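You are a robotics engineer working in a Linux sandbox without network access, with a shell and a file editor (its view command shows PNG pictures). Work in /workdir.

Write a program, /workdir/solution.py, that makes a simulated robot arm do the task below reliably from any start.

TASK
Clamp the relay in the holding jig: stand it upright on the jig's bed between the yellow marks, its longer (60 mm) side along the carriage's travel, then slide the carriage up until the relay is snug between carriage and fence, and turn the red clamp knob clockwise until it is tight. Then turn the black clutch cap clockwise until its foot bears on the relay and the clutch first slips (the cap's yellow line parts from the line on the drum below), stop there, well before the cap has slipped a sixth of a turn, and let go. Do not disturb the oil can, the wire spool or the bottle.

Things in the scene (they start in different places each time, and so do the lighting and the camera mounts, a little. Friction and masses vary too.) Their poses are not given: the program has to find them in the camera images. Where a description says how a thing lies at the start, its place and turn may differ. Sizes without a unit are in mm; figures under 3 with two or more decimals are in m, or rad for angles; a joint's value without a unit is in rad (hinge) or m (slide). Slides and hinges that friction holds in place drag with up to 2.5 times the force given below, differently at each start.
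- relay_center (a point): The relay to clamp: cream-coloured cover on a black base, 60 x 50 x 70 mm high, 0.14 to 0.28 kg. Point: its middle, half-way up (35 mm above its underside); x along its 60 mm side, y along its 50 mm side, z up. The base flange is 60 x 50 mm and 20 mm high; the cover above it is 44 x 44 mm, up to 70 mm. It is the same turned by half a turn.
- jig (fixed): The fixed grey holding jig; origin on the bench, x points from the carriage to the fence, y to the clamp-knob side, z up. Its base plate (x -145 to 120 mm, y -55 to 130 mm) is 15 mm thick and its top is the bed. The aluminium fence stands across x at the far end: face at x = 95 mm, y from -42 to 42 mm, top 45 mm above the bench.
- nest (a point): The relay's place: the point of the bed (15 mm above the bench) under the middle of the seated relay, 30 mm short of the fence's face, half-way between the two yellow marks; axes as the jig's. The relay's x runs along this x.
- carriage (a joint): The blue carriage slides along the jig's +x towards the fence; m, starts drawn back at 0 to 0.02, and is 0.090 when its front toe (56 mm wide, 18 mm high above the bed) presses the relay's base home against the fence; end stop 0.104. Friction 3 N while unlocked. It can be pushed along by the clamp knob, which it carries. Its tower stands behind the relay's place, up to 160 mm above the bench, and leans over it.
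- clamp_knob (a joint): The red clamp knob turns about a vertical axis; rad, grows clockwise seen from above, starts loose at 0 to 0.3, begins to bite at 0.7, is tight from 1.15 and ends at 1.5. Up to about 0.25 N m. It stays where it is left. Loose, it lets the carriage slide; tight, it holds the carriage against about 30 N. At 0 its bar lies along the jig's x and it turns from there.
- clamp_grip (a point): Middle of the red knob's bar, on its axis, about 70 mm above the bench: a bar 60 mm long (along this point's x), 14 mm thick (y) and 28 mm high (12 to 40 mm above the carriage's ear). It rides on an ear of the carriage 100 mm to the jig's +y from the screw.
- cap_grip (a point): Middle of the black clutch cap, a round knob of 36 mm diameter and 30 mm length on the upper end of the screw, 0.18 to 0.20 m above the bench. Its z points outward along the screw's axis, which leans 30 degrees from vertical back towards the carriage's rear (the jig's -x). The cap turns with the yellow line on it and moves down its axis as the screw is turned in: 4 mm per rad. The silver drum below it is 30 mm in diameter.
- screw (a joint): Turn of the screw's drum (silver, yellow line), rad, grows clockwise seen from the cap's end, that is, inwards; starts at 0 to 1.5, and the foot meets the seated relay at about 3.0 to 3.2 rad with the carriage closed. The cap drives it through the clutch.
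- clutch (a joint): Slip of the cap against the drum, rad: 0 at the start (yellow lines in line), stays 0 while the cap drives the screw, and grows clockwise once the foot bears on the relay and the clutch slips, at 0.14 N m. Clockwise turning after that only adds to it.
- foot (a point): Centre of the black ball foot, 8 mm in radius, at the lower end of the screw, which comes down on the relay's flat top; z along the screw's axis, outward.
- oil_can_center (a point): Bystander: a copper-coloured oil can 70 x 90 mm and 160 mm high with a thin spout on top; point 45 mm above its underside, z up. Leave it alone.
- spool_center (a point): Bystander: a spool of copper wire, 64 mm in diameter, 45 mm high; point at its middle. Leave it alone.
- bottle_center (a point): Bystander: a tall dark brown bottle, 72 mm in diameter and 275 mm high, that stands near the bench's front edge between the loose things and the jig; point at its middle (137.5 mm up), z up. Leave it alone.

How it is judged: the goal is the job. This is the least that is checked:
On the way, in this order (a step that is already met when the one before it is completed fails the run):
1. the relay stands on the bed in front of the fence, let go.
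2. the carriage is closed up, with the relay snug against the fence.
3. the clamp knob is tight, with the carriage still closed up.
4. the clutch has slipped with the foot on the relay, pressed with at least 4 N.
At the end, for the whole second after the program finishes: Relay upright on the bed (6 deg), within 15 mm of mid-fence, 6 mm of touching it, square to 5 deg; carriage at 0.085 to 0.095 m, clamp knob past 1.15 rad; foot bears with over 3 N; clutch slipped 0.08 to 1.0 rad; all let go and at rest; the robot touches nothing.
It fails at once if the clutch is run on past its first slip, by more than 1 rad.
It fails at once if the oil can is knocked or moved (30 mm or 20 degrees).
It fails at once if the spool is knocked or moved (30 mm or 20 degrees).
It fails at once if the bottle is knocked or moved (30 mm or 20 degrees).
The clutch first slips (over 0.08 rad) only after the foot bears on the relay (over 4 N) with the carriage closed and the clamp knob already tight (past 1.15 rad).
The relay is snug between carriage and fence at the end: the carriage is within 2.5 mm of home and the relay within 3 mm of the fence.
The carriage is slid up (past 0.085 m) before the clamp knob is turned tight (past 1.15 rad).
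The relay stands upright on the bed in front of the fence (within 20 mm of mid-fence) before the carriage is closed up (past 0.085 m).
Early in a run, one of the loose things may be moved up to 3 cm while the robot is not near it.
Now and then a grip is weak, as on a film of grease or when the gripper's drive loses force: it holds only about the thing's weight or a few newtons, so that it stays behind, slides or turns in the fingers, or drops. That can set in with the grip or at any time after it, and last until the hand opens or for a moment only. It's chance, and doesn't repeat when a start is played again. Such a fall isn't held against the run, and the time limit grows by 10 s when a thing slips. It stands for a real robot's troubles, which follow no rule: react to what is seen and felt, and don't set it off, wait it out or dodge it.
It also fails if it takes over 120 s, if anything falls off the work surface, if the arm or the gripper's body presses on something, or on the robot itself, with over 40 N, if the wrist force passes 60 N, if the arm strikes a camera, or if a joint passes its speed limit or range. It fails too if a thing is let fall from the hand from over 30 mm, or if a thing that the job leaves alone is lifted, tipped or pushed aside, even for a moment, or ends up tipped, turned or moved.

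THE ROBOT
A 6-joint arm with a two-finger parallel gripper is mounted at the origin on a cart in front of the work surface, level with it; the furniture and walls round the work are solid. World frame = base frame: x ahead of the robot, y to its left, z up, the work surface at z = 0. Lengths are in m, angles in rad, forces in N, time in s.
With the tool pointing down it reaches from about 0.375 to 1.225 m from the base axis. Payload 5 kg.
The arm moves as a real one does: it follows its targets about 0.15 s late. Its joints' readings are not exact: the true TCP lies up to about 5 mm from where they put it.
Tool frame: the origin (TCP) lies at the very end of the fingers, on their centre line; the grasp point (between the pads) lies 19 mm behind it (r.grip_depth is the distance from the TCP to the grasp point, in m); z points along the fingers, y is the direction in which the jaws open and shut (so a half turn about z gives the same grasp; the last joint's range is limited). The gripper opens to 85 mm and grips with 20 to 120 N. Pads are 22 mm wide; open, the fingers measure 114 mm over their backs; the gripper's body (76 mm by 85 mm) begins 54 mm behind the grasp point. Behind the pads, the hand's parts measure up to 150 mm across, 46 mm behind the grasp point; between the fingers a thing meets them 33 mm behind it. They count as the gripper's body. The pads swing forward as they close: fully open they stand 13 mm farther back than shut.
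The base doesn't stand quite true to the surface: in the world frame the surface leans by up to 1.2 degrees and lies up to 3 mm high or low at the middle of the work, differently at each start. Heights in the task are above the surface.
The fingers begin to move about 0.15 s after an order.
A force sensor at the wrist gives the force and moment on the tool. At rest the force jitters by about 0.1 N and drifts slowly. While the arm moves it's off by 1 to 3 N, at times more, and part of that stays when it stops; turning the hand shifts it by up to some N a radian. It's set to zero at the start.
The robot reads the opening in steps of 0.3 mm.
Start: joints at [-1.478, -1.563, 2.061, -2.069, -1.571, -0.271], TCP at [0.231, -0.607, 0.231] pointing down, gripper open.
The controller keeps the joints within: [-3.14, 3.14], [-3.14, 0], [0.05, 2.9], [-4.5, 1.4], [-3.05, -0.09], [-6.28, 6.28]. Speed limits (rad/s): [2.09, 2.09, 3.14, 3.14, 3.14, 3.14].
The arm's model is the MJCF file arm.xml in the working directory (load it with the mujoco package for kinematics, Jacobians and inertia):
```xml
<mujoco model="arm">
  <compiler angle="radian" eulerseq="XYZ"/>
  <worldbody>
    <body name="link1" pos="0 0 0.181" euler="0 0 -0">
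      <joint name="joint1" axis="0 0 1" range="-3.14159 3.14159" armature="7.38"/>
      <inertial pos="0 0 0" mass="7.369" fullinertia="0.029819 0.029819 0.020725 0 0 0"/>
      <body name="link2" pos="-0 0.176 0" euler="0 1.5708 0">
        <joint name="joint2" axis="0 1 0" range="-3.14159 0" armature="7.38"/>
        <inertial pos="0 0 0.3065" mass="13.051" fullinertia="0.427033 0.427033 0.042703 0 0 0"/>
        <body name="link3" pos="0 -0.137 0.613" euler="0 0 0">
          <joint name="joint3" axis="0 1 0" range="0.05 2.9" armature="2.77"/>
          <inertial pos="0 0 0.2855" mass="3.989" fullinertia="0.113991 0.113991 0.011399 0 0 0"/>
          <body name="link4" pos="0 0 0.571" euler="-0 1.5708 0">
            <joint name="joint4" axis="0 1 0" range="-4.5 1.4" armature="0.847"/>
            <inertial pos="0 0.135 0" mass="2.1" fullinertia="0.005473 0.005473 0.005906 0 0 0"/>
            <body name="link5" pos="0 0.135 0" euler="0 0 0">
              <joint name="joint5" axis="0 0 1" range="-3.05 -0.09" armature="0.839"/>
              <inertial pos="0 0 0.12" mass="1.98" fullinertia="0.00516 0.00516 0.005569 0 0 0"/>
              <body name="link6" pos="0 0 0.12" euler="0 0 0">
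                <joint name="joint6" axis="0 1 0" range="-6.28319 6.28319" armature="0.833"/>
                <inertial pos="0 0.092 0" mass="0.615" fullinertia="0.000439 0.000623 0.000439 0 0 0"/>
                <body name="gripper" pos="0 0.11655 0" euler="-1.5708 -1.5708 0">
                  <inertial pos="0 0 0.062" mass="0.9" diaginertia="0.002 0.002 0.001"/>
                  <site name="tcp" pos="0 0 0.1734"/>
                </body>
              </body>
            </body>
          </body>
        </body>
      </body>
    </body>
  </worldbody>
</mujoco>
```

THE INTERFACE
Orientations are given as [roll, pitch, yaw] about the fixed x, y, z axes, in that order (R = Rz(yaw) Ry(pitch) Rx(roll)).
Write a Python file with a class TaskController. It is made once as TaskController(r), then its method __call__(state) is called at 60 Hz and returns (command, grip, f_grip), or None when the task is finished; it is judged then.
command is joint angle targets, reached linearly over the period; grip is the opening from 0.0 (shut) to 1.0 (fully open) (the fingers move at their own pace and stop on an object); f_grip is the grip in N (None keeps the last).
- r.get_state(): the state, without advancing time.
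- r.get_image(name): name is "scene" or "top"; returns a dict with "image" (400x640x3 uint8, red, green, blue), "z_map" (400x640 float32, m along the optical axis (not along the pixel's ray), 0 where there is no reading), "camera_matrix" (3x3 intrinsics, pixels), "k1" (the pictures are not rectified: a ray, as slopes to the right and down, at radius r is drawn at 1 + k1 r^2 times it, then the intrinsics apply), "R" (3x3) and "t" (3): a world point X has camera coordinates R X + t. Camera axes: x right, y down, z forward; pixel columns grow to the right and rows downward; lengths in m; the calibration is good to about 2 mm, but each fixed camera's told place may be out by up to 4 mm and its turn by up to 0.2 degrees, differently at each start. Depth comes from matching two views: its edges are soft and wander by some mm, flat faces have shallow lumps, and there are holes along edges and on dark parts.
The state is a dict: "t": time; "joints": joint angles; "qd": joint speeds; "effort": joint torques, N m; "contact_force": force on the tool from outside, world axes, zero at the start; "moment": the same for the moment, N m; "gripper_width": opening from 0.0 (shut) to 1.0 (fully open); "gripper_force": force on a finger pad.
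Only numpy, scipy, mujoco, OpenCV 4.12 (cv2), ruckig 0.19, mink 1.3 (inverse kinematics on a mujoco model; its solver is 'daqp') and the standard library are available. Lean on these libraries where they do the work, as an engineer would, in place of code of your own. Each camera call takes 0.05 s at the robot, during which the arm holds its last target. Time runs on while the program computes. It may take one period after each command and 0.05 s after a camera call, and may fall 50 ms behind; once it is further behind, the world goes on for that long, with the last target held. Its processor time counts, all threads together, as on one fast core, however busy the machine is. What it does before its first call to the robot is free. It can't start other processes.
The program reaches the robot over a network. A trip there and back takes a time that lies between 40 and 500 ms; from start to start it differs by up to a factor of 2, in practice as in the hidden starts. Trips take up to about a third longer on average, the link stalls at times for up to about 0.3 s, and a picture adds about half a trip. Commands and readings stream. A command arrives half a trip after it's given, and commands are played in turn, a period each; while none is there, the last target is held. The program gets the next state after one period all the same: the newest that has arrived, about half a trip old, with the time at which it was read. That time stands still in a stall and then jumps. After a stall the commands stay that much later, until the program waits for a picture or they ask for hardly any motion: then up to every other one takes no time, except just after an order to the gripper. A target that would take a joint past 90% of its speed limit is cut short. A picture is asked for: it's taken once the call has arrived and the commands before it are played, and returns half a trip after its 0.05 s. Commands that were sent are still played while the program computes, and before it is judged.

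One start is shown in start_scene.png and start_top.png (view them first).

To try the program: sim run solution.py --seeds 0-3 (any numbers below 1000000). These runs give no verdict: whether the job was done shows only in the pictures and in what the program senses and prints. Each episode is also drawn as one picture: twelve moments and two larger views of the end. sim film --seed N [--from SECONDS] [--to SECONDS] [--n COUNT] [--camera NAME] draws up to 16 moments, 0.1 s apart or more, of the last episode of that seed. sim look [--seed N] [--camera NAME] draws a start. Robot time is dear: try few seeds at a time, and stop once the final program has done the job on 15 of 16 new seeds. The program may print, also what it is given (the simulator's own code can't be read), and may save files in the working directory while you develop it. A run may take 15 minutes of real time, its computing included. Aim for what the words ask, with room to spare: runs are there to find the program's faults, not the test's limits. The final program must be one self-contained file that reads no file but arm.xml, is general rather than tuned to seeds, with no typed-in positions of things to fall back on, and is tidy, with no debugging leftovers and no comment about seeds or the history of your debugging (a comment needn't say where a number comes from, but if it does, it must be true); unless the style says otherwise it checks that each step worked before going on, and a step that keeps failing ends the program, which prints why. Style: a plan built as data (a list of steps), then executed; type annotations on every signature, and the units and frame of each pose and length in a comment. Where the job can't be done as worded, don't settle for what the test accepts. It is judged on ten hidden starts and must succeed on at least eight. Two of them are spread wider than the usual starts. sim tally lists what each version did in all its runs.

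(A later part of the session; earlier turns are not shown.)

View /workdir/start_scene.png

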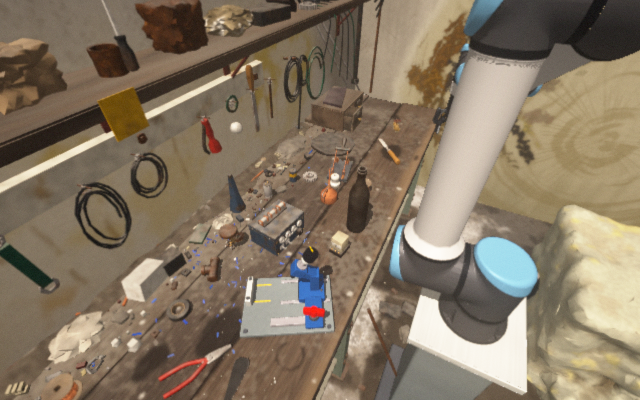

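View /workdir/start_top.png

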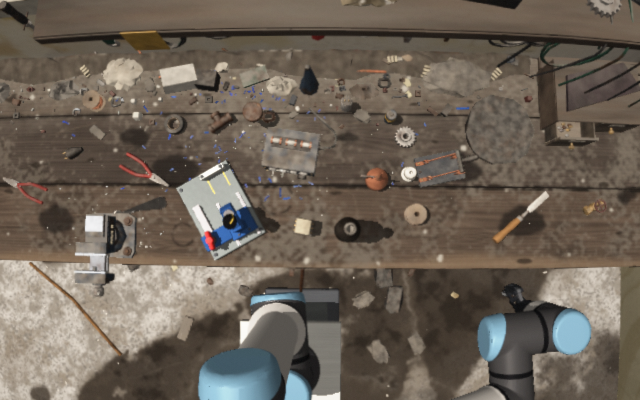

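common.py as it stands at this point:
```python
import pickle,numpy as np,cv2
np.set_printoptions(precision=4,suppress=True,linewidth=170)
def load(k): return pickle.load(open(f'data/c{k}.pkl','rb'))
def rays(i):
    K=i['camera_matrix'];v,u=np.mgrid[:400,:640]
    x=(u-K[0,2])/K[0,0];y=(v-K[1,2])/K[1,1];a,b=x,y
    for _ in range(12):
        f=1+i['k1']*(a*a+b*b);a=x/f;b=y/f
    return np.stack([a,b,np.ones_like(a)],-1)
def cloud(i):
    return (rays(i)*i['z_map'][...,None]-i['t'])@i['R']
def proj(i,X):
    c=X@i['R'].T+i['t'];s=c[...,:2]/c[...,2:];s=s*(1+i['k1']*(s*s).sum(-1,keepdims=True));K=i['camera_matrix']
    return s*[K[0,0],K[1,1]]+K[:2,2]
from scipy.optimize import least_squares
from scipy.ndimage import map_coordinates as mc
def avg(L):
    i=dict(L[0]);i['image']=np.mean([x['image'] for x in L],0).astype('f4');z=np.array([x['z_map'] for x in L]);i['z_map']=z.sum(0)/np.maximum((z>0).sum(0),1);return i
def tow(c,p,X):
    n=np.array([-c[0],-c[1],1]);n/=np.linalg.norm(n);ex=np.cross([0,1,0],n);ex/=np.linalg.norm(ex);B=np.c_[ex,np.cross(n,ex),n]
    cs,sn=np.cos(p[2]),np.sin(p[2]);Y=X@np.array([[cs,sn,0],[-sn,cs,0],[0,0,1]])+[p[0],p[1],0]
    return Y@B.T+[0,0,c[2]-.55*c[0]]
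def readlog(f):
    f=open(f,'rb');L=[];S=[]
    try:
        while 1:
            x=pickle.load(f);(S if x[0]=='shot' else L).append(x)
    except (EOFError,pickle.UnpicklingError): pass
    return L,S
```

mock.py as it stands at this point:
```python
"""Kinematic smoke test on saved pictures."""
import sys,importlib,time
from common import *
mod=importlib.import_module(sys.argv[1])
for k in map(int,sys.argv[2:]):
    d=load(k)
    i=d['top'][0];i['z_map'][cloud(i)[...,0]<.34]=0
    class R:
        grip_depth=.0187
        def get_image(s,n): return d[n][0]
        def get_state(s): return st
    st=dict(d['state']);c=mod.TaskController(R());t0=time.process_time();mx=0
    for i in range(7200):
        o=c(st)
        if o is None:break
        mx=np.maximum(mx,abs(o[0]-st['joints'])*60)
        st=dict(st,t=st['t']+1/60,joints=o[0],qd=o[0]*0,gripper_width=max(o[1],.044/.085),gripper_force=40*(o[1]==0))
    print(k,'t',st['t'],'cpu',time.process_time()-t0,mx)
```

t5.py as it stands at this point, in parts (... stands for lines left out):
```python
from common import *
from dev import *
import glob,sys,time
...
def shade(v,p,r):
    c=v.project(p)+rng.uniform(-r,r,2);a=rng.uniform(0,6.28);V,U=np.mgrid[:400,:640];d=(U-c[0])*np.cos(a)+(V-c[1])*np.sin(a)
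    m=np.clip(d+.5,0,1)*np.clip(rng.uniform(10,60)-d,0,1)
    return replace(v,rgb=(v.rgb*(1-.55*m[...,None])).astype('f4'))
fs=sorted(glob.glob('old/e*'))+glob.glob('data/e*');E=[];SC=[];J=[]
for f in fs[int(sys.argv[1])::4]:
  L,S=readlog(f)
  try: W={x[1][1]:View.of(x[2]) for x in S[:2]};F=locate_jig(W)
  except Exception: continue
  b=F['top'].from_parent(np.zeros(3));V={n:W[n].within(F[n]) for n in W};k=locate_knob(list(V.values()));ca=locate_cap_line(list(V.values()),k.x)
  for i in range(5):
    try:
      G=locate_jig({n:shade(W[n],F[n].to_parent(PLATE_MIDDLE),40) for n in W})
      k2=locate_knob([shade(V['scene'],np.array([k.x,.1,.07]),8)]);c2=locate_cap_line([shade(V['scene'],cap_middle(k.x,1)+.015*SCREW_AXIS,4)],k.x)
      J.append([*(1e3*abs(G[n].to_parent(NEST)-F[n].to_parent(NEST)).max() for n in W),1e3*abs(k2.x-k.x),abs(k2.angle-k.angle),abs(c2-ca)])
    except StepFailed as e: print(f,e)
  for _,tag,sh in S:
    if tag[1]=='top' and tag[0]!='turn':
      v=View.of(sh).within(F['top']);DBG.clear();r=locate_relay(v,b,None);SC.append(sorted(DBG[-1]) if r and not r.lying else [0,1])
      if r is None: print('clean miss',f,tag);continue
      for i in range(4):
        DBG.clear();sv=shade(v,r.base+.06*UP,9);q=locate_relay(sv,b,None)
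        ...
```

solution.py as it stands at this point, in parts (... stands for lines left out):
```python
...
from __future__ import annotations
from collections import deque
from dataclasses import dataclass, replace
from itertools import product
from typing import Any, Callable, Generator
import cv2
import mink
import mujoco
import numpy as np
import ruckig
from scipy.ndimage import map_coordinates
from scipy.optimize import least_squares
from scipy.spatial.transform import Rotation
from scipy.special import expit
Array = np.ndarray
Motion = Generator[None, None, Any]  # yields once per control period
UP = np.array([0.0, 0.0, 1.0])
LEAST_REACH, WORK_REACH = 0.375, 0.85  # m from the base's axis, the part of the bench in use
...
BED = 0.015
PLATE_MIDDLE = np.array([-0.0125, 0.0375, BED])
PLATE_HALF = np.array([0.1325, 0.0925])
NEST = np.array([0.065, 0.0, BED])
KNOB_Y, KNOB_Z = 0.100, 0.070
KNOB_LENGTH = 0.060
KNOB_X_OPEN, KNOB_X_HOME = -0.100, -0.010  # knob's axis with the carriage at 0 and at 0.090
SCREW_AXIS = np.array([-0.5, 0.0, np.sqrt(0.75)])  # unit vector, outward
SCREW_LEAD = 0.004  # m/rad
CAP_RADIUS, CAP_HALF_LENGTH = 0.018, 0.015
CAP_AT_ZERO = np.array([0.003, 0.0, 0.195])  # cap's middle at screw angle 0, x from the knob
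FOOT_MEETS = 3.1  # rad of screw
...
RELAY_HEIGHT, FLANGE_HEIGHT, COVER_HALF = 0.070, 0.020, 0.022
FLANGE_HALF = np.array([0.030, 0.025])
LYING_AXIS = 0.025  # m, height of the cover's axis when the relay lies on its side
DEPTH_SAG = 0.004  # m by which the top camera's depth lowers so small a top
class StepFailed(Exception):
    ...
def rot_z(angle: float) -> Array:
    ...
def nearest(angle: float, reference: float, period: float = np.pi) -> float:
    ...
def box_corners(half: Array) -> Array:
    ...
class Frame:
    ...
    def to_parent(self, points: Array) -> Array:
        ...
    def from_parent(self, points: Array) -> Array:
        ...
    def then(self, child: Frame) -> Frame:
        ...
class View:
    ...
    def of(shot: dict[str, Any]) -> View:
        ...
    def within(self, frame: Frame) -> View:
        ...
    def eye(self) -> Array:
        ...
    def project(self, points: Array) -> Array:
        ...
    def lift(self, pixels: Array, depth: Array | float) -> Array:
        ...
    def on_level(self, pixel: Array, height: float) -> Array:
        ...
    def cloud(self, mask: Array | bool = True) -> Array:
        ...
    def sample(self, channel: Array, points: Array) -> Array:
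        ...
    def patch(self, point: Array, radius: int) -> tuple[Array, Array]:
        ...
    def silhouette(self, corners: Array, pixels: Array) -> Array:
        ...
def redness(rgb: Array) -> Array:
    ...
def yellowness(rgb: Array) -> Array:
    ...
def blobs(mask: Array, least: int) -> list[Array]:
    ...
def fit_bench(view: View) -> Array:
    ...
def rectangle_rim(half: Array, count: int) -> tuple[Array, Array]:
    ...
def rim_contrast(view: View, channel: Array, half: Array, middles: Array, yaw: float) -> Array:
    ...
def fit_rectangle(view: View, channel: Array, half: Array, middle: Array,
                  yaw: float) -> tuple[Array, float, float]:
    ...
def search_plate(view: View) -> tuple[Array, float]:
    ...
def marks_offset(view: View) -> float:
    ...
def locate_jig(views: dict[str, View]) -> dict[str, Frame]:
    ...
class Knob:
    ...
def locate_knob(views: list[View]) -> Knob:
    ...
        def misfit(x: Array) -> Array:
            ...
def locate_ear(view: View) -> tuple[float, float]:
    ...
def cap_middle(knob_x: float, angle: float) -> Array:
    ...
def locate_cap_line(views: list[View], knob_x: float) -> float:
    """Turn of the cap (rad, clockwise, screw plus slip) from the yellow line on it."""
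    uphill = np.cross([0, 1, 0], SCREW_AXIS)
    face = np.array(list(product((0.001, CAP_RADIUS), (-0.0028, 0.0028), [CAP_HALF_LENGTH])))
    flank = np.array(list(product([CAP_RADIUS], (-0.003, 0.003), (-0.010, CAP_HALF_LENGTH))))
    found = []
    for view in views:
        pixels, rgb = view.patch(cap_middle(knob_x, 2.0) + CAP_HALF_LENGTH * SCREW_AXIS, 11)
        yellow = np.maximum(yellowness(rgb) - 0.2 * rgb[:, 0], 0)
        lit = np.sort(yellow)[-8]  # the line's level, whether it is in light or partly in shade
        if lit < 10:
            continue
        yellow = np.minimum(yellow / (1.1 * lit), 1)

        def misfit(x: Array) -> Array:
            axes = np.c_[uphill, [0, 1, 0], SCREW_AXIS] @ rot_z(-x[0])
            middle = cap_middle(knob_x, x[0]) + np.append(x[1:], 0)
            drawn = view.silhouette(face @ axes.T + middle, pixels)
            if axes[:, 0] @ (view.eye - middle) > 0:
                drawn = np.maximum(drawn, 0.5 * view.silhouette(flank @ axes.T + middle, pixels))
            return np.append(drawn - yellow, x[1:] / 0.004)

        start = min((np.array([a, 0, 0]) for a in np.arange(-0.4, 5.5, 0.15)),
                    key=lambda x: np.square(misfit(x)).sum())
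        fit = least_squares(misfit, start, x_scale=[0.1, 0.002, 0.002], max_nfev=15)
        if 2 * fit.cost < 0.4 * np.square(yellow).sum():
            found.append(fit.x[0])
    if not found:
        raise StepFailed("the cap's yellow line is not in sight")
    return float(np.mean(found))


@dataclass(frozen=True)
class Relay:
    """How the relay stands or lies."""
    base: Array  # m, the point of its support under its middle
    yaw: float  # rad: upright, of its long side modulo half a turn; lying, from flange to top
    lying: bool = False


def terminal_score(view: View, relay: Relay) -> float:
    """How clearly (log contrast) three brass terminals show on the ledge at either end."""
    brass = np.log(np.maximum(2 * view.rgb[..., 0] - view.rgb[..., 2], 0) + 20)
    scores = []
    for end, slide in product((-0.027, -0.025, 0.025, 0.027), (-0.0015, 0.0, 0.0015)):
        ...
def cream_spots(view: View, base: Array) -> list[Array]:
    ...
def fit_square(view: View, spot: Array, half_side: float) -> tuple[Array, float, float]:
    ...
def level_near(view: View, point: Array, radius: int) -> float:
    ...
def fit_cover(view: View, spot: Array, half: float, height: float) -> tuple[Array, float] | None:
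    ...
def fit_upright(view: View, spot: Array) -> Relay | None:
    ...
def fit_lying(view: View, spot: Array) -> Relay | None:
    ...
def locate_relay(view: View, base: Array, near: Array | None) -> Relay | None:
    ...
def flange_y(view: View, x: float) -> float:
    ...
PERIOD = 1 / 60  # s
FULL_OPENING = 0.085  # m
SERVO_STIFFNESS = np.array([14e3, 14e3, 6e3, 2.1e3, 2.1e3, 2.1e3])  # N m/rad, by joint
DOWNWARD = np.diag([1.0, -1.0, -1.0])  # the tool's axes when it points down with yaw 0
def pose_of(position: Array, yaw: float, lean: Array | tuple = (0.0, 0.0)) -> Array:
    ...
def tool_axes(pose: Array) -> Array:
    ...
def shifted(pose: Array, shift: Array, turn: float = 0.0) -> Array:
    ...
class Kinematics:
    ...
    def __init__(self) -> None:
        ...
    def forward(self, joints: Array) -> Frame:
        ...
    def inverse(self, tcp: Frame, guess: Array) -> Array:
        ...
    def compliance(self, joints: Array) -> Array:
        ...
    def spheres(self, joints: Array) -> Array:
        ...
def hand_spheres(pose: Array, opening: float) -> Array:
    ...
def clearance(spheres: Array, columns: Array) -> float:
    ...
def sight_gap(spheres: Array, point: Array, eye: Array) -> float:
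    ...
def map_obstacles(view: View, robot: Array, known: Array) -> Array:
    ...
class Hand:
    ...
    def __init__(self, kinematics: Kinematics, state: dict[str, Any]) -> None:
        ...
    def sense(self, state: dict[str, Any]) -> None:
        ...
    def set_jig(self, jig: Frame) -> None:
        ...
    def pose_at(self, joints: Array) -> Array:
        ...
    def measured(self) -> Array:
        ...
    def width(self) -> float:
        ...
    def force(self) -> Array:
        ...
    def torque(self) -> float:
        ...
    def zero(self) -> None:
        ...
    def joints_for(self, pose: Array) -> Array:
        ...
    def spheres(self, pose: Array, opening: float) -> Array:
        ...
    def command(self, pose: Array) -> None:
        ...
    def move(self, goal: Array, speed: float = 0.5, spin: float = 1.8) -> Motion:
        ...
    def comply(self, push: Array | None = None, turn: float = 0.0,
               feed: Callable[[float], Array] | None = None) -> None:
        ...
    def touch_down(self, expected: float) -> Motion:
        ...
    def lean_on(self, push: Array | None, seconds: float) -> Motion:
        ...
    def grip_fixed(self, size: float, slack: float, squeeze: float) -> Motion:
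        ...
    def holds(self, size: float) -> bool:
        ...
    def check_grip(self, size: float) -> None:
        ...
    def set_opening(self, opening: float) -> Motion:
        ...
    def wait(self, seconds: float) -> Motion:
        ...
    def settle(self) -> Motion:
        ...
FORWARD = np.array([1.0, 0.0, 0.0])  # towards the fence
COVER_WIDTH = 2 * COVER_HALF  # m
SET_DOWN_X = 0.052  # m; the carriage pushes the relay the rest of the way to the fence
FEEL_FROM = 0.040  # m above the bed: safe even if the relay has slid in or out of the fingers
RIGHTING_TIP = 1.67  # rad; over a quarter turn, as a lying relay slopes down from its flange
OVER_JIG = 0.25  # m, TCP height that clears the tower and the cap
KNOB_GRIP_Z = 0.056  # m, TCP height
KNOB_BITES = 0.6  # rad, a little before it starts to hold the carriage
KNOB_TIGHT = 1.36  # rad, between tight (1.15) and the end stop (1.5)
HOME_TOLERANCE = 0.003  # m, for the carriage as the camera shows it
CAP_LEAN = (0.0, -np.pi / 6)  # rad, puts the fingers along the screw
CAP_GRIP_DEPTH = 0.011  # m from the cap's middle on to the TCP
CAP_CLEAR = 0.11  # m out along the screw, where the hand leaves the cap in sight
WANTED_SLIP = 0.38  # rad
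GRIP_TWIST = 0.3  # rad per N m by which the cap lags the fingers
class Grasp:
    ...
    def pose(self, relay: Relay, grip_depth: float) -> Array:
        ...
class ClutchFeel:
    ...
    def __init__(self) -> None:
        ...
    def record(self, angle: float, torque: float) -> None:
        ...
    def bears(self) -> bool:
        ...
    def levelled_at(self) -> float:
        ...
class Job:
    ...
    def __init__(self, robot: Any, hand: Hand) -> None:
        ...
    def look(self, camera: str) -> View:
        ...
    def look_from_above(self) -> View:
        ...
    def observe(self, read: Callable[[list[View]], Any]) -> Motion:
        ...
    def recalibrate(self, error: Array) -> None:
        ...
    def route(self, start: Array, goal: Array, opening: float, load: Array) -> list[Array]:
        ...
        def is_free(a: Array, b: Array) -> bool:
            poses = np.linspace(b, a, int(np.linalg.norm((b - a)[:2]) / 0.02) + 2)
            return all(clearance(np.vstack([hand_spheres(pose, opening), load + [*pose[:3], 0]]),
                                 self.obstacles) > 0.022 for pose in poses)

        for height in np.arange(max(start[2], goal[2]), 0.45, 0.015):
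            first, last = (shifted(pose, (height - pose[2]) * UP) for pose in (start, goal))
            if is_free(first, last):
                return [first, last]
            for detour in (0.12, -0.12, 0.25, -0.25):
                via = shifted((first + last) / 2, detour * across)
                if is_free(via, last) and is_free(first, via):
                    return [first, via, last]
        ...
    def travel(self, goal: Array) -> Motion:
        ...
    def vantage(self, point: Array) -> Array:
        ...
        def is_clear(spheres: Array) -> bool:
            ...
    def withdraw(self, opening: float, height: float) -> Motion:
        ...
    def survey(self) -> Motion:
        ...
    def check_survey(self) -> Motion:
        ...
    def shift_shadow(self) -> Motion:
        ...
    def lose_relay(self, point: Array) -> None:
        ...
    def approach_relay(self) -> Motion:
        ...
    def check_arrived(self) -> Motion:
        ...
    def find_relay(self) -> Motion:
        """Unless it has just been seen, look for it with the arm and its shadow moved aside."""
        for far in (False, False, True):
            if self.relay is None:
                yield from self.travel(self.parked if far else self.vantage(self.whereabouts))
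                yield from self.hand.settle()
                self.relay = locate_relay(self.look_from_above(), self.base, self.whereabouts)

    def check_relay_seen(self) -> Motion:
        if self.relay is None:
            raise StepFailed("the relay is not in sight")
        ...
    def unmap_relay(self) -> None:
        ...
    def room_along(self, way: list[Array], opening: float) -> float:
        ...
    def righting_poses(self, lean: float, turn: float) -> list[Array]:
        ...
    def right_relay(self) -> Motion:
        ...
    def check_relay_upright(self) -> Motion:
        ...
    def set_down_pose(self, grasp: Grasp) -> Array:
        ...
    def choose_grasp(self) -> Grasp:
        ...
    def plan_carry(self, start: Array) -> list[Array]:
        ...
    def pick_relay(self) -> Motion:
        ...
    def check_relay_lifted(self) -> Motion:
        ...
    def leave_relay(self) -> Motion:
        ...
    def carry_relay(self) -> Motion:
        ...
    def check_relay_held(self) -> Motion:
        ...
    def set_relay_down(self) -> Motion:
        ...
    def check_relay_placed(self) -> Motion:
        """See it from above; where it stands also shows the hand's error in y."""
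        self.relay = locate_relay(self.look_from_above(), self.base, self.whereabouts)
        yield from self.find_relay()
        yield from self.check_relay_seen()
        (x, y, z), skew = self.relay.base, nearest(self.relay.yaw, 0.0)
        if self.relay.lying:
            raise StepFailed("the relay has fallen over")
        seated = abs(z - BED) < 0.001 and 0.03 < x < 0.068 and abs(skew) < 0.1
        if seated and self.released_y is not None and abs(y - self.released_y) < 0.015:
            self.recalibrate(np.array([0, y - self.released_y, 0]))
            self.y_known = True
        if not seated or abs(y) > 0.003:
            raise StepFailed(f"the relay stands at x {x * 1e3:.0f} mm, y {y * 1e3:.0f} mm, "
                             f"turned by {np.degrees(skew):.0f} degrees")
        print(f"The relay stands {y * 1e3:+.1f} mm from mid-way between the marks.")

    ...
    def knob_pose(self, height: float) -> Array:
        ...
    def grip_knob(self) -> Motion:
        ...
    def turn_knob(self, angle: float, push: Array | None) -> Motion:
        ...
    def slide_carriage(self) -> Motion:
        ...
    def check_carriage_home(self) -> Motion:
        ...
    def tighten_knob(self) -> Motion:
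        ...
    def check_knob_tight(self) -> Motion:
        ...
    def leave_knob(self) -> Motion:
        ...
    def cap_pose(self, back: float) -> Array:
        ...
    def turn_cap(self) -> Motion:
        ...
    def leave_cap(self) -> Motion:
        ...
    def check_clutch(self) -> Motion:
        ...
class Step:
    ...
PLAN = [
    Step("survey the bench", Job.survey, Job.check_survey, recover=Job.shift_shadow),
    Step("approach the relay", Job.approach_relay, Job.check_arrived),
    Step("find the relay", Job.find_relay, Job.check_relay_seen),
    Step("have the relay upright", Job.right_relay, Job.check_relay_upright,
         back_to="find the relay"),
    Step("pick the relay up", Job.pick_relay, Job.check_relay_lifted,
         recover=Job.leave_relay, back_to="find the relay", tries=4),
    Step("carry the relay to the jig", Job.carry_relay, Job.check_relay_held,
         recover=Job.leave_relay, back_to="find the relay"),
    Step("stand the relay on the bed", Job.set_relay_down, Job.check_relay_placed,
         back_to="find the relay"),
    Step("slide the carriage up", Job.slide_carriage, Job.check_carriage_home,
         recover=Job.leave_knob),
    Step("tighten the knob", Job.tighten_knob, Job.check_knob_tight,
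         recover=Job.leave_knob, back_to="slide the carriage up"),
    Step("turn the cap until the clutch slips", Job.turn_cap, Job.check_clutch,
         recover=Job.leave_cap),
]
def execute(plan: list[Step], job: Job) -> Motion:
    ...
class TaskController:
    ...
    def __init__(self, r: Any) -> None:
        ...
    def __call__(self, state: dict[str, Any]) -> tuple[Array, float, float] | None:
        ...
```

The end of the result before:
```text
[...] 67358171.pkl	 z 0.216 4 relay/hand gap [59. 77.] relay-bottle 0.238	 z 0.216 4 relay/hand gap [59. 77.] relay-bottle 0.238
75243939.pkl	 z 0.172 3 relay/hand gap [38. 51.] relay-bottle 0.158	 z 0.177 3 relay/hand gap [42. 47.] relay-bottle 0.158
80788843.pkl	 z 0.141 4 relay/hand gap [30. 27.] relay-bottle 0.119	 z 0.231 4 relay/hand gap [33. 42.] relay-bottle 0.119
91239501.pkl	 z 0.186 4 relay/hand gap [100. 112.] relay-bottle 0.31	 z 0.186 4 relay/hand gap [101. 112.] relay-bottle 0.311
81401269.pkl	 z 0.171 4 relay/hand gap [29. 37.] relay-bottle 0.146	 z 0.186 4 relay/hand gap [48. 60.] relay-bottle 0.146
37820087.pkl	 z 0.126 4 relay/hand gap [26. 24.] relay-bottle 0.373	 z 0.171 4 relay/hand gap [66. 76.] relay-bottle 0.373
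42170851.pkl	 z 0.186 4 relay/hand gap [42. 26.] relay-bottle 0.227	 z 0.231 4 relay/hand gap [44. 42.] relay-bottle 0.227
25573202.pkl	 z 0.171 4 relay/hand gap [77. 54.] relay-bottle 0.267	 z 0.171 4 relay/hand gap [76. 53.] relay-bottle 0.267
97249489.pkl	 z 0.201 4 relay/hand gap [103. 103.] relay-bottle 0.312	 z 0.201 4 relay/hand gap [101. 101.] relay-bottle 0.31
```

```bash
cd /workdir && paste <(cut -c1-45 g0.txt) <(cut -c1-45 g1.txt) | head -8; diff dev_old.py dev.py | head -120
```

```text
12458559.pkl nT 23 off [0. 6.] n 109 z 0.186 	12458559.pkl nT 23 off [2. 4.] n 109 z 0.186 
49256325.pkl nT 21 off [0. 4.] n 106 z 0.141 	49256325.pkl nT 21 off [4. 4.] n 106 z 0.141 
52665902.pkl nT 26 off [6. 6.] n 100 z 0.126 	52665902.pkl nT 26 off [4. 6.] n 100 z 0.156 
70538932.pkl nT 19 off [4. 6.] n 105 z 0.171 	70538932.pkl nT 19 off [4. 8.] n 104 z 0.171 
75562052.pkl nT 15 off [4. 2.] n 83 z 0.141 3	75562052.pkl nT 15 off [6. 4.] n 83 z 0.186 4
75745670.pkl nT 22 off [2. 2.] n 89 z 0.156 4	75745670.pkl nT 22 off [0. 0.] n 89 z 0.171 3
46562016.pkl nT 28 off [2. 2.] n 111 z 0.156 	46562016.pkl nT 28 off [2. 0.] n 111 z 0.171 
55261720.pkl nT 17 off [-4. -2.] n 89 z 0.192	55261720.pkl nT 17 off [ 0. -2.] n 89 z 0.222
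21a22
> from scipy.spatial.distance import cdist
478,480c479,483
<     spots = [spot for spot in cream_spots(view, base)
<              if near is None or np.linalg.norm((spot - near)[:2]) < 0.25][:8]
<     found = (fit(view, spot) for fit in (fit_upright, fit_lying) for spot in spots)
---
>     spots = cream_spots(view, base)
>     if near is not None:
>         spots = [spot for spot in spots if np.linalg.norm((spot - near)[:2]) < 0.25][:8]
>         spots.sort(key=lambda spot: np.linalg.norm((spot - near)[:2]))
>     found = (fit(view, spot) for fit in (fit_upright, fit_lying) for spot in spots[:8])
594,598c597,598
< def map_obstacles(view: View, robot: Array, known: Array) -> Array:
<     """Rows of x, y and top height (m) of what stands on the bench, seen from above.
< 
<     Where the spheres `robot` (its base first) hide the bench, the earlier rows `known` are kept.
<     """
---
> def mask_spheres(view: View, spheres: Array) -> Array:
>     """1 at the pixels that spheres (m) cover or whose depth they smear, 0 elsewhere."""
600c600
<     for sphere in robot:
---
>     for sphere in spheres:
602a603,610
>     return hidden
> 
> 
> def map_obstacles(view: View, base: Array, hidden: Array, known: Array) -> Array:
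>     """Rows of x, y and top height (m) of what stands round the robot's `base` (m), from above.
> 
>     For the pixels that the mask `hidden` marks, the earlier rows `known` are kept.
>     """
604c612
<     reach = np.linalg.norm(points[:, :2] - robot[0, :2], axis=1)
---
>     reach = np.linalg.norm(points[:, :2] - base[:2], axis=1)
801a810,811
> ROOM = 0.022  # m kept between the moving hand, with its load, and any obstacle
> BOTTLE_ROOM = 0.045  # m kept from the bottle, unless the move begins or ends nearer to it
892,896c902,915
<         """Take a top picture and bring the obstacles up to date with it."""
<         view = self.look("top")
<         robot = self.hand.spheres(self.hand.pose, self.hand.opening)
<         self.obstacles = map_obstacles(view, robot, self.obstacles)
<         return view
---
>         """Take a top picture, mapping its obstacles; it has no depth where the robot is."""
>         return self.map_bench(self.look("top"))
> 
>     def map_bench(self, top: View) -> View:
>         """Bring the obstacles up to date with a top view, and blank the robot in its depth."""
>         hidden = mask_spheres(top, self.hand.spheres(self.hand.pose, self.hand.opening))
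>         self.obstacles = map_obstacles(top, self.base, hidden, self.obstacles)
>         return replace(top, depth=top.depth * (hidden == 0))
> 
>     @property
>     def tall(self) -> Array:
>         """Those rows of the obstacles (m) that belong to the bottle or anything as tall."""
>         tops = self.obstacles[self.obstacles[:, 2] > 0.23]
>         return self.obstacles[(cdist(self.obstacles[:, :2], tops[:, :2]) < 0.04).any(1)]
915c934,938
<         across = np.cross(UP, goal[:3] - start[:3])
---
>         across, tall = np.cross(UP, goal[:3] - start[:3]), self.tall
> 
>         def gap(pose: Array, obstacles: Array) -> float:
>             body = np.vstack([hand_spheres(pose, opening), load + [*pose[:3], 0]])
>             return clearance(body, obstacles)
919,920c942,945
<             return all(clearance(np.vstack([hand_spheres(pose, opening), load + [*pose[:3], 0]]),
<                                  self.obstacles) > 0.022 for pose in poses)
---
>             return all(gap(pose, self.obstacles) > ROOM and gap(pose, tall) > berth
>                        for pose in poses)
> 
>         berth = min(BOTTLE_ROOM, 0.95 * gap(start, tall), 0.95 * gap(goal, tall))
976,977d1000
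<         robot = self.hand.spheres(self.parked, FULL_OPENING)
<         self.obstacles = map_obstacles(top, robot, self.obstacles)
982c1005
<         self.relay = locate_relay(top, self.base, None)
---
>         self.relay = locate_relay(self.map_bench(top), self.base, None)
1103,1104c1126
<         tall = self.obstacles[self.obstacles[:, 2] > 0.23]
<         rooms = {}
---
>         rooms, tall = {}, self.tall
```

```bash
cd /workdir && sed 's/q=locate_relay(sv,b,None)/q=locate_relay(sv,b,r.base*[1,1,0]+rng.uniform(-.02,.02,3))/' t5.py > t5n.py; for i in 0 1 2 3; do (OMP_NUM_THREADS=1 python t5n.py $i > n$i.txt 2>&1 &  ) ; done; sleep 1; wait; while pgrep -f t5n.py >/dev/null; do sleep 2; done; tail -n 12 n?.txt; echo; tail -n 8 o?.txt
```

```text
==> n0.txt <==
old/e372206344.pkl ('stand', 'top') Relay(base=array([0.066 , 0.0007, 0.0392]), yaw=6.2953623175624625, lying=True) [0.5844 0.2355 0.0435] [(array([0.076 , 0.0008, 0.0862]), 1.5829733371777728, 0.5666666666666667, 0.07994350722333163), (array([0.0231, 0.0038, 0.0189, 0.0785]), array([0.1203, 0.4054, 0.7648, 0.4575], dtype=float32))] [193.257  187.9487 173.324 ]
clean miss data/e551763875.pkl ('stand', 'top')
jig max [0.354  0.7917 0.539  0.0202 0.2188]
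bed 0 48 miss 2.0 pos [1.5426 1.6395 1.666  1.7303] yaw [0.0286 0.0309 0.0309 0.0374]
bed 1 32 miss 10.0 pos [  2.1983   2.401    2.8443 126.0179] yaw [0.0299 0.0362 0.0448 0.0678]
clean scores: wrong [0.0377 0.06   0.0625 0.0877] right [0.2632 0.3028 0.3125 0.3147]

==> n1.txt <==
old/e41980672.pkl ('stand', 'top') Relay(base=array([ 0.0553, -0.0029,  0.015 ]), yaw=1.5686758547615987, lying=False) [0.6068 0.186  0.0071] [(array([ 0.0553, -0.0029,  0.085 ]), -0.0021204720332978957, 0.6416666666666667, 0.0817114123173547), [0.012690385182698568, 0.13364998499552408]] [106.2329 103.2388  93.2708]
old/e668729002.pkl ('stand', 'top') Relay(base=array([ 0.0521, -0.009 ,  0.015 ]), yaw=3.158335276770363, lying=False) [0.5938 0.1591 0.0104] [(array([ 0.0521, -0.009 ,  0.085 ]), 1.5875389499754664, 0.6333333333333333, 0.0827439621753719), [0.005152384440104167, 0.15926806131998697]] [104.6204 102.3612  92.4704]
jig max [0.2428 0.5245 0.4087 0.0169 0.1139]
bed 0 64 miss 5.0 pos [2.2857 2.735  3.421  4.4921] yaw [0.0542 0.0549 0.0561 0.0751]
bed 1 60 miss 9.0 pos [ 2.55    4.6983  5.5693 10.7881] yaw [0.0391 0.0399 0.0402 1.5694]
clean scores: wrong [0.0286 0.0512 0.1031 0.1067] right [0.2119 0.2206 0.2289 0.3125]

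==> n2.txt <==
jig max [0.8237 0.1679 0.7249 0.0169 0.101 ]
bed 0 52 miss 5.0 pos [0.9964 1.0267 1.0612 3.1232] yaw [0.0283 0.0359 0.0367 0.0481]
bed 1 28 miss 16.0 pos [1.1654 1.1655 1.2318 6.2314] yaw [0.0175 0.0205 0.0221 0.0343]
clean scores: wrong [0.0361 0.0391 0.0551 0.0839] right [0.2451 0.2746 0.3069 0.3116]

==> n3.txt <==
old/e355261720.pkl ('stand', 'top') Relay(base=array([0.073 , 0.0027, 0.015 ]), yaw=6.282280098398023, lying=True) [0.5887 0.2415 0.0193] [(array([0.083 , 0.0027, 0.062 ]), 1.5698911180133337, 0.5583333333333333, 0.06431955338016679), (array([ 0.0277, -0.0014,  0.0235,  0.0785]), array([0.0714, 0.3585, 0.7505, 0.4277], dtype=float32))] [186.3528 181.1898 167.4946]
jig max [0.5088 0.2579 0.5164 0.0201 0.1433]
bed 0 72 miss 3.0 pos [2.8214 3.6353 3.6862 4.4777] yaw [0.029  0.0306 0.0316 0.0469]
bed 1 24 miss 8.0 pos [  1.0861   1.2114   1.2372 117.0071] yaw [0.0138 0.0235 0.025  0.0282]
clean scores: wrong [0.0369 0.0371 0.0377 0.0495] right [0.2428 0.2532 0.265  0.2865]

==> o0.txt <==
jig max [0.4568 1.2194 0.5201 0.0179 0.098 ]
bed 0 40 miss 1.0 pos [1.6596 1.6617 1.9364 2.6061] yaw [0.025  0.0253 0.027  0.0286]
bed 1 24 miss 6.0 pos [1.1921 1.2014 1.2406 1.3527] yaw [0.0319 0.0332 0.0349 0.0414]
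clean scores: wrong [0.0377 0.06   0.0625 0.0877] right [0.2632 0.3028 0.3147 0.3229]

==> o1.txt <==
jig max [0.2238 0.4804 0.4295 0.0162 0.1138]
bed 0 56 miss 2.0 pos [1.5153 1.9311 2.1646 2.6204] yaw [0.0337 0.0349 0.0355 0.04  ]
bed 1 24 miss 12.0 pos [1.0174 1.03   1.1474 2.8155] yaw [0.0125 0.0134 0.0139 0.0398]
clean scores: wrong [0.0286 0.0512 0.1031 0.1067] right [0.2119 0.2206 0.2289 0.3351]

==> o2.txt <==
jig max [1.0804 0.1845 0.7353 0.0167 0.1121]
bed 0 44 miss 1.0 pos [1.2303 1.2468 1.269  3.1324] yaw [0.0257 0.0294 0.0417 0.08  ]
bed 1 24 miss 11.0 pos [0.9422 1.1349 1.2299 2.5162] yaw [0.0266 0.0268 0.03   0.0697]
clean scores: wrong [0.0218 0.0286 0.0391 0.0551] right [0.2451 0.2746 0.3069 0.3116]

==> o3.txt <==
old/e81401269.pkl ('have', 'top') Relay(base=array([0.0018, 0.3985, 0.0837]), yaw=5.903184588625551, lying=True) [0.4378 0.5882 0.0801] [(array([0.0111, 0.3948, 0.1307]), 1.1907956082408615, 0.75, 0.12668938649296707), (array([0.1126, 0.0065, 0.0676, 0.116 ]), array([0.4747, 0.5428, 0.3914, 0.4678], dtype=float32))] [226.3469 221.8571 211.8163]
jig max [0.5088 1.0449 0.5024 0.0202 0.1384]
bed 0 72 miss 1.0 pos [  3.658    3.7075   4.7091 806.9638] yaw [0.0475 0.0504 0.0521 0.575 ]
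bed 1 24 miss 11.0 pos [0.8114 1.2978 1.3464 1.4558] yaw [0.0131 0.017  0.021  0.0283]
clean scores: wrong [0.0371 0.0377 0.0495 0.0839] right [0.2428 0.2532 0.265  0.2865]
```

```bash
cd /workdir && python - <<'E'
s=open('p1.py').read()
a='''    spots = cream_spots(view, base)
    if near is not None:
        spots = [spot for spot in spots if np.linalg.norm((spot - near)[:2]) < 0.25][:8]
        spots.sort(key=lambda spot: np.linalg.norm((spot - near)[:2]))
    found = (fit(view, spot) for fit in (fit_upright, fit_lying) for spot in spots[:8])
'''
b='''    spots = [spot for spot in cream_spots(view, base)
             if near is None or np.linalg.norm((spot - near)[:2]) < 0.25][:8]
    found = (fit(view, spot) for fit in (fit_upright, fit_lying) for spot in spots)
'''
assert a in s
open('p1.py','w').write(s.replace(a,b))
E
cat p1.py p2.py p3.py tail.py > dev.py; for i in 0 1 2 3; do OMP_NUM_THREADS=1 python t5n.py $i > m$i.txt 2>&1 & done; wait; tail -n 12 m?.txt | cut -c1-330
cat > t8.py <<'E'
from common import *
from dev import *
import glob
q0=np.array([-1.478,-1.563,2.061,-2.069,-1.571,-0.271])
for f in sorted(glob.glob('old/e*'))+glob.glob('data/e*'):
    f_=open(f,'rb');X=[]
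    try:
        while 1: X.append(pickle.load(f_))
    except Exception: pass
    S=[x for x in X if x[0]=='shot'];sh={x[1][1]:x[2] for x in S[:2]}
    if set(sh)!={'top','scene'}: continue
    class R:
        grip_depth=.0187
        def get_image(s,n): return sh[n]
    h=Hand(Kinematics(),dict(joints=q0,t=0));j=Job(R(),h);list(j.survey());out=[]
    for x in X:
        if x[0]!='shot': pose=x[2];op=x[8] if len(x)>8 else .085
        elif x[1][1]=='top' and x[1][0] in('stand','find'):
            h.pose=pose;h.opening=op;v=View.of(x[2]).within(j.frames['top'])
            try: vm=j.map_bench(v)
            except StepFailed: continue
            a,b=(locate_relay(w,j.base,None) for w in (v,vm))
            out.append(x[1][0][0]+':'+('--' if a is None and b is None else 'LOST' if b is None else 'gain' if a is None else '%.1f'%(1e3*np.linalg.norm(a.base-b.base))))
    print(f,out)
E
python t8.py
```

```text
==> m0.txt <==
old/e372206344.pkl ('stand', 'top') Relay(base=array([0.066 , 0.0007, 0.0392]), yaw=6.2953623175624625, lying=True) [0.5844 0.2355 0.0435] [(array([0.076 , 0.0008, 0.0862]), 1.5829733371777728, 0.5666666666666667, 0.07994350722333163), (array([0.0231, 0.0038, 0.0189, 0.0785]), array([0.1203, 0.4054, 0.7648, 0.4575], dtype=float3
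clean miss data/e551763875.pkl ('stand', 'top')
jig max [0.354  0.7917 0.539  0.0202 0.2188]
bed 0 48 miss 2.0 pos [1.5426 1.6395 1.666  1.7303] yaw [0.0286 0.0309 0.0309 0.0374]
bed 1 32 miss 10.0 pos [  2.1983   2.401    2.8443 126.0179] yaw [0.0296 0.0299 0.0362 0.0678]
clean scores: wrong [0.0377 0.06   0.0625 0.0877] right [0.2632 0.3028 0.3125 0.3147]

==> m1.txt <==
old/e41980672.pkl ('stand', 'top') Relay(base=array([ 0.0553, -0.0029,  0.015 ]), yaw=1.5686758547615987, lying=False) [0.6068 0.186  0.0071] [(array([ 0.0553, -0.0029,  0.085 ]), -0.0021204720332978957, 0.6416666666666667, 0.0817114123173547), [0.012690385182698568, 0.13364998499552408]] [106.2329 103.2388  93.2708]
old/e668729002.pkl ('stand', 'top') Relay(base=array([ 0.0521, -0.009 ,  0.015 ]), yaw=3.158335276770363, lying=False) [0.5938 0.1591 0.0104] [(array([ 0.0521, -0.009 ,  0.085 ]), 1.5875389499754664, 0.6333333333333333, 0.0827439621753719), [0.005152384440104167, 0.15926806131998697]] [104.6204 102.3612  92.4704]
jig max [0.2428 0.5245 0.4087 0.0169 0.1139]
bed 0 64 miss 5.0 pos [2.2857 2.735  3.421  4.4921] yaw [0.0542 0.0549 0.0561 0.0751]
bed 1 60 miss 9.0 pos [ 2.55    4.6983  5.9097 10.7881] yaw [0.0391 0.0399 0.0402 1.5694]
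clean scores: wrong [0.0286 0.0512 0.1031 0.1067] right [0.2119 0.2206 0.2289 0.3125]

==> m2.txt <==
jig max [0.8237 0.1679 0.7249 0.0169 0.101 ]
bed 0 52 miss 5.0 pos [0.9964 1.0267 1.0612 3.1324] yaw [0.0283 0.0359 0.0367 0.0481]
bed 1 28 miss 16.0 pos [1.1654 1.1655 1.2318 6.2314] yaw [0.0181 0.0205 0.0221 0.0343]
clean scores: wrong [0.0361 0.0391 0.0551 0.0839] right [0.2451 0.2746 0.3069 0.3116]

==> m3.txt <==
old/e355261720.pkl ('stand', 'top') Relay(base=array([0.073 , 0.0027, 0.015 ]), yaw=6.282280098398023, lying=True) [0.5887 0.2415 0.0193] [(array([0.083 , 0.0027, 0.062 ]), 1.5698911180133337, 0.5583333333333333, 0.06431955338016679), (array([ 0.0277, -0.0014,  0.0235,  0.0785]), array([0.0714, 0.3585, 0.7505, 0.4277], dtype=flo
old/e532118759.pkl ('stand', 'top') Relay(base=array([-0.0932, -0.0064,  0.1432]), yaw=3.098848379147184, lying=False) [0.5165 0.1215 0.1416] [(array([-0.0932, -0.0064,  0.2132]), 1.5280520523522874, 0.6166666666666667, 0.20918054769131145), [0.0, 0.1793828010559082]] [83.8367 80.449  45.2857]
jig max [0.5088 0.2579 0.5164 0.0201 0.1433]
bed 0 72 miss 3.0 pos [3.621  3.6353 4.323  4.4777] yaw [0.029  0.0306 0.0316 0.0469]
bed 1 24 miss 8.0 pos [  1.2114   1.2372 117.0071 194.2285] yaw [0.0235 0.0267 0.0282 0.0507]
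clean scores: wrong [0.0369 0.0371 0.0377 0.0495] right [0.2428 0.2532 0.265  0.2865]
old/e12458559.pkl ['f:0.0']
old/e149256325.pkl ['f:0.0', 's:0.0']
old/e152665902.pkl ['s:0.0']
old/e170538932.pkl ['f:0.0', 'f:0.0']
old/e175562052.pkl ['f:0.0', 's:0.0']
old/e275745670.pkl ['s:0.0']
old/e346562016.pkl ['f:0.0', 's:0.0']
old/e355261720.pkl ['f:0.0', 's:0.0', 'f:0.0', 's:0.0']
old/e372206344.pkl ['f:0.0', 's:0.0']
old/e41980672.pkl ['s:0.0']
old/e506817861.pkl ['f:0.0', 's:0.0']
old/e532118759.pkl ['f:0.0', 'f:0.0', 'f:0.0', 's:0.0']
old/e611611606.pkl ['s:0.0', 's:0.0']
old/e668729002.pkl ['f:0.0', 'f:0.0', 'f:0.0', 's:0.0']
old/e67358171.pkl ['s:0.0', 's:0.0']
old/e675243939.pkl ['f:0.0', 's:0.0']
old/e680788843.pkl ['f:0.0', 's:0.0']
old/e691239501.pkl ['f:0.0', 's:0.0']
old/e81401269.pkl ['f:0.0', 'f:0.0']
old/e937820087.pkl ['f:0.0', 's:0.0']
data/e642170851.pkl []
data/e25573202.pkl ['f:0.0', 's:0.0']
data/e551763875.pkl ['f:0.0', 'f:0.0', 's:--', 's:0.0']
data/e385995235.pkl ['f:0.0', 'f:0.0', 'f:0.0', 'f:0.0', 'f:0.0', 'f:0.0', 'f:0.0', 'f:0.0', 'f:0.0', 'f:0.0']
data/e697249489.pkl ['f:0.0', 's:0.0']
```

```bash
cd /workdir && python - <<'E'
def sub(f, pairs):
    s=open(f).read()
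    for a,b in pairs:
        assert s.count(a)==1,(f,a,s.count(a))
        s=s.replace(a,b)
    open(f,'w').write(s)
sub('p1.py',[('''    lying: bool = False
''','''    lying: bool = False

    @property
    def seated(self) -> bool:
        """Whether it stands square on the bed, where the carriage can push it to the fence."""
        return (not self.lying and abs(self.base[2] - BED) < 0.001
                and 0.03 < self.base[0] < 0.068 and abs(nearest(self.yaw, 0.0)) < 0.1)
''')])
sub('p3.py',[
('''        self.relay = locate_relay(self.look_from_above(), self.base, self.whereabouts)
        yield from self.find_relay()
        yield from self.check_relay_seen()
        (x, y, z), skew = self.relay.base, nearest(self.relay.yaw, 0.0)
''','''        seen = locate_relay(self.look_from_above(), self.base, self.whereabouts)
        if seen is not None and seen.seated:  # anything else is worth a second look
            self.relay = seen
        yield from self.find_relay()
        yield from self.check_relay_seen()
        (x, y, _), skew, seated = self.relay.base, nearest(self.relay.yaw, 0.0), self.relay.seated
'''),
("        seated = abs(z - BED) < 0.001 and 0.03 < x < 0.068 and abs(skew) < 0.1\n",""),
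])
E
cat p1.py p2.py p3.py | grep -v '#DEV' > solution.py; cat p1.py p2.py p3.py tail.py > dev.py; awk 'length>100{print FILENAME": "FNR}' solution.py; python mock.py solution 0 1 2>&1 | cut -c1-150 | grep -v failed | head -20; md5sum solution.py; sim run solution.py --seeds 104-107 2>&1 | tee f1.txt
```

```text
  0.0 s  done: survey the bench
  2.1 s  done: approach the relay
  3.6 s  done: find the relay
  3.7 s  done: have the relay upright
  8.1 s  done: pick the relay up
 12.4 s  done: carry the relay to the jig
0 t 47.98333333333189 cpu 13.914062059 [1.8759 0.9723 0.6594 0.7641 0.016  1.8759]
  0.0 s  done: survey the bench
  2.4 s  done: approach the relay
  3.9 s  done: find the relay
  4.0 s  done: have the relay upright
  8.4 s  done: pick the relay up
 11.8 s  done: carry the relay to the jig
1 t 49.08333333333183 cpu 9.381381107000001 [0.9396 0.5532 0.4719 0.7765 0.0128 1.8304]
b637390907dc40746fd883f788b9421e  solution.py
seed 104: ran (64.88 s, 0.64 s of it while the program computed)
  peaks (forces smoothed over 0.04 s; joint_speed as a share of its limit): {'wrist_N': 26.75, 'joint_speed': 0.66}
  printed:
      1.2 s  done: survey the bench
      4.8 s  done: approach the relay
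      7.5 s  done: find the relay
      7.5 s  done: have the relay upright
     11.9 s  done: pick the relay up
     14.7 s  done: carry the relay to the jig
    The relay stands +0.0 mm from mid-way between the marks.
     31.3 s  done: stand the relay on the bed
     42.2 s  done: slide the carriage up
    The knob is at 1.36 rad, the carriage -1.1 mm from home.
     48.9 s  done: tighten the knob
    The clutch has slipped by about 0.50 rad, at 0.18 N m.
     62.9 s  done: turn the cap until the clutch slips
seed 105: ran (69.65 s, 1.46 s of it while the program computed)
  peaks (forces smoothed over 0.04 s; joint_speed as a share of its limit): {'wrist_N': 23.53, 'joint_speed': 0.65}
  printed:
      1.4 s  done: survey the bench
      4.3 s  done: approach the relay
      8.2 s  done: find the relay
      8.2 s  done: have the relay upright
     14.1 s  done: pick the relay up
     19.4 s  done: carry the relay to the jig
    The relay stands -0.3 mm from mid-way between the marks.
     36.2 s  done: stand the relay on the bed
     47.3 s  done: slide the carriage up
    The knob is at 1.37 rad, the carriage -0.8 mm from home.
     53.9 s  done: tighten the knob
    The clutch has slipped by about 0.38 rad, at 0.14 N m.
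     67.7 s  done: turn the cap until the clutch slips
seed 106: ran (63.57 s, 0.69 s of it while the program computed)
  peaks (forces smoothed over 0.04 s; joint_speed as a share of its limit): {'wrist_N': 27.01, 'joint_speed': 0.66}
  printed:
      1.5 s  done: survey the bench
      4.5 s  done: approach the relay
      7.2 s  done: find the relay
      7.2 s  done: have the relay upright
     11.7 s  done: pick the relay up
     16.1 s  done: carry the relay to the jig
    The relay stands +2.1 mm from mid-way between the marks.
     28.9 s  done: stand the relay on the bed
     40.5 s  done: slide the carriage up
    The knob is at 1.37 rad, the carriage -0.2 mm from home.
     47.4 s  done: tighten the knob
    The clutch has slipped by about 0.49 rad, at 0.25 N m.
     61.6 s  done: turn the cap until the clutch slips
seed 107: ran (71.02 s, 0.68 s of it while the program computed)
  peaks (forces smoothed over 0.04 s; joint_speed as a share of its limit): {'wrist_N': 27.02, 'joint_speed': 0.69}
  printed:
      1.5 s  done: survey the bench
      4.5 s  done: approach the relay
      7.4 s  done: find the relay
      7.5 s  done: have the relay upright
     12.1 s  done: pick the relay up
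     16.8 s  done: carry the relay to the jig
    The relay stands -0.8 mm from mid-way between the marks.
     35.4 s  done: stand the relay on the bed
     47.2 s  done: slide the carriage up
    The knob is at 1.36 rad, the carriage -0.2 mm from home.
     54.2 s  done: tighten the knob
    The clutch has slipped by about 0.33 rad, at 0.22 N m.
     68.8 s  done: turn the cap until the clutch slips
seed 104 drawn, picture: /workdir/pics/film_47_104.png
seed 105 drawn, picture: /workdir/pics/film_47_105.png
seed 106 drawn, picture: /workdir/pics/film_47_106.png
seed 107 drawn, picture: /workdir/pics/film_47_107.png
4 run
```

```bash
cd /workdir && sed -i "s/^    print(f\[-12:\].*/    W=np.array([h.jig.to_parent(p[:3]) for p in way]);print(f[-12:],'z',round(way[0][2],3),np.round(1e3*np.array(best)),np.round(W[:-1,:2],2).tolist())/" t7.py && python t7.py dev
```

```text
12458559.pkl z 0.186 [44. 58.] [[0.53, -0.27], [0.53, -0.02], [0.64, 0.2]]
49256325.pkl z 0.141 [78. 54.] [[0.42, -0.24], [0.57, -0.0], [0.6, 0.28]]
52665902.pkl z 0.156 [81. 91.] [[0.58, -0.21], [0.59, 0.21]]
70538932.pkl z 0.171 [52. 43.] [[0.47, -0.38], [0.66, 0.2]]
75562052.pkl z 0.186 [66. 51.] [[0.47, -0.14], [0.65, 0.03], [0.62, 0.27]]
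75745670.pkl z 0.171 [85. 75.] [[0.62, -0.22], [0.6, 0.2]]
46562016.pkl z 0.171 [38. 48.] [[0.66, -0.29], [0.57, -0.07], [0.59, 0.17]]
55261720.pkl z 0.222 [37. 46.] [[0.42, -0.09], [0.58, 0.03], [0.58, 0.23]]
41980672.pkl z 0.177 [73. 81.] [[0.48, -0.2], [0.59, -0.02], [0.6, 0.19]]
06817861.pkl z 0.171 [58. 62.] [[0.5, -0.28], [0.6, -0.06], [0.59, 0.18]]
11611606.pkl z 0.156 [49. 56.] [[0.67, -0.27], [0.57, -0.04], [0.59, 0.2]]
67358171.pkl z 0.216 [59. 77.] [[0.48, -0.29], [0.61, -0.07], [0.61, 0.19]]
75243939.pkl z 0.177 [42. 47.] [[0.5, -0.18], [0.6, 0.29]]
80788843.pkl z 0.231 [33. 42.] [[0.42, -0.14], [0.58, -0.02], [0.58, 0.17]]
91239501.pkl z 0.186 [101. 112.] [[0.48, -0.33], [0.63, -0.07], [0.64, 0.24]]
81401269.pkl z 0.186 [48. 60.] [[0.5, -0.15], [0.66, 0.01], [0.63, 0.23]]
37820087.pkl z 0.171 [66. 76.] [[0.39, -0.37], [0.61, -0.15], [0.57, 0.17]]
42170851.pkl z 0.231 [44. 42.] [[0.41, -0.28], [0.63, -0.07], [0.59, 0.23]]
25573202.pkl z 0.171 [76. 53.] [[0.41, -0.33], [0.58, -0.08], [0.62, 0.23]]
97249489.pkl z 0.201 [101. 101.] [[0.44, -0.31], [0.59, -0.04], [0.61, 0.27]]
```

```bash
cd /workdir && python - <<'E'
s=open('p3.py').read()
a="                if is_free(via, last) and is_free(first, via):\n"
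b="                clear_of_base = np.linalg.norm(via[:2] - self.base[:2]) > LEAST_REACH + 0.1\n                if clear_of_base and is_free(via, last) and is_free(first, via):\n"
assert s.count(a)==1
open('p3.py','w').write(s.replace(a,b))
E
cat p1.py p2.py p3.py | grep -v '#DEV' > solution.py; cat p1.py p2.py p3.py tail.py > dev.py; awk 'length>100{print FILENAME": "FNR}' solution.py; python mock.py solution 0 1 2 3 2>&1 | grep cpu; md5sum solution.py; sim run solution.py --seeds 108-111 2>&1 | tee f2.txt | grep -v 'done: \(survey\|approach\|find\|have\)'
```

```text
0 t 48.549999999998526 cpu 14.787794863 [1.3517 0.7264 0.6011 0.7641 0.0159 1.6831]
1 t 49.08333333333183 cpu 9.868935083000002 [0.9396 0.5532 0.4719 0.7765 0.0128 1.8304]
2 t 48.61666666666519 cpu 14.099144616 [0.9807 0.85   0.5108 0.9157 0.0228 1.771 ]
3 t 50.583333333331744 cpu 10.025999707000004 [1.4238 0.9081 0.8103 0.7949 0.0191 1.6716]
9785feb9cd993ae6c278d5e7f8c5caf0  solution.py
seed 108: ran (62.83 s, 0.52 s of it while the program computed)
  peaks (forces smoothed over 0.04 s; joint_speed as a share of its limit): {'wrist_N': 31.02, 'joint_speed': 0.67}
  printed:
     11.5 s  done: pick the relay up
     15.2 s  done: carry the relay to the jig
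    The relay stands -1.4 mm from mid-way between the marks.
     30.1 s  done: stand the relay on the bed
     40.6 s  done: slide the carriage up
    The knob is at 1.36 rad, the carriage -0.4 mm from home.
     47.8 s  done: tighten the knob
    The clutch has slipped by about 0.36 rad, at 0.35 N m.
     60.8 s  done: turn the cap until the clutch slips
seed 109: ran (56.98 s, 0.61 s of it while the program computed)
  peaks (forces smoothed over 0.04 s; joint_speed as a share of its limit): {'wrist_N': 27.85, 'joint_speed': 0.64}
  printed:
     10.5 s  done: pick the relay up
     14.5 s  done: carry the relay to the jig
    The relay stands +2.2 mm from mid-way between the marks.
     26.2 s  done: stand the relay on the bed
     36.1 s  done: slide the carriage up
    The knob is at 1.35 rad, the carriage -0.3 mm from home.
     42.9 s  done: tighten the knob
    The clutch has slipped by about 0.41 rad, at 0.19 N m.
     55.2 s  done: turn the cap until the clutch slips
seed 110: ran (71.13 s, 0.61 s of it while the program computed)
  peaks (forces smoothed over 0.04 s; joint_speed as a share of its limit): {'wrist_N': 27.43, 'joint_speed': 0.66}
  printed:
     11.1 s  done: pick the relay up
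     15.9 s  done: carry the relay to the jig
    The relay stands +2.9 mm from mid-way between the marks.
     28.5 s  done: stand the relay on the bed
     38.8 s  done: slide the carriage up
    The knob is at 1.38 rad, the carriage -0.3 mm from home.
     45.7 s  done: tighten the knob
     58.4 s  failed: turn the cap until the clutch slips: the clutch has slipped by only 0.20 rad
    The clutch has slipped by about 0.55 rad, at 0.32 N m.
     69.2 s  done: turn the cap until the clutch slips
seed 111: ran (61.5 s, 0.69 s of it while the program computed)
  peaks (forces smoothed over 0.04 s; joint_speed as a share of its limit): {'wrist_N': 30.47, 'joint_speed': 0.69}
  printed:
     11.3 s  done: pick the relay up
     15.0 s  done: carry the relay to the jig
    The relay stands +1.3 mm from mid-way between the marks.
     28.8 s  done: stand the relay on the bed
     39.8 s  done: slide the carriage up
    The knob is at 1.34 rad, the carriage -0.8 mm from home.
     46.4 s  done: tighten the knob
    The clutch has slipped by about 0.43 rad, at 0.17 N m.
     59.5 s  done: turn the cap until the clutch slips
seed 108 drawn, picture: /workdir/pics/film_51_108.png
seed 109 drawn, picture: /workdir/pics/film_51_109.png
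seed 110 drawn, picture: /workdir/pics/film_51_110.png
seed 111 drawn, picture: /workdir/pics/film_51_111.png
4 run
```

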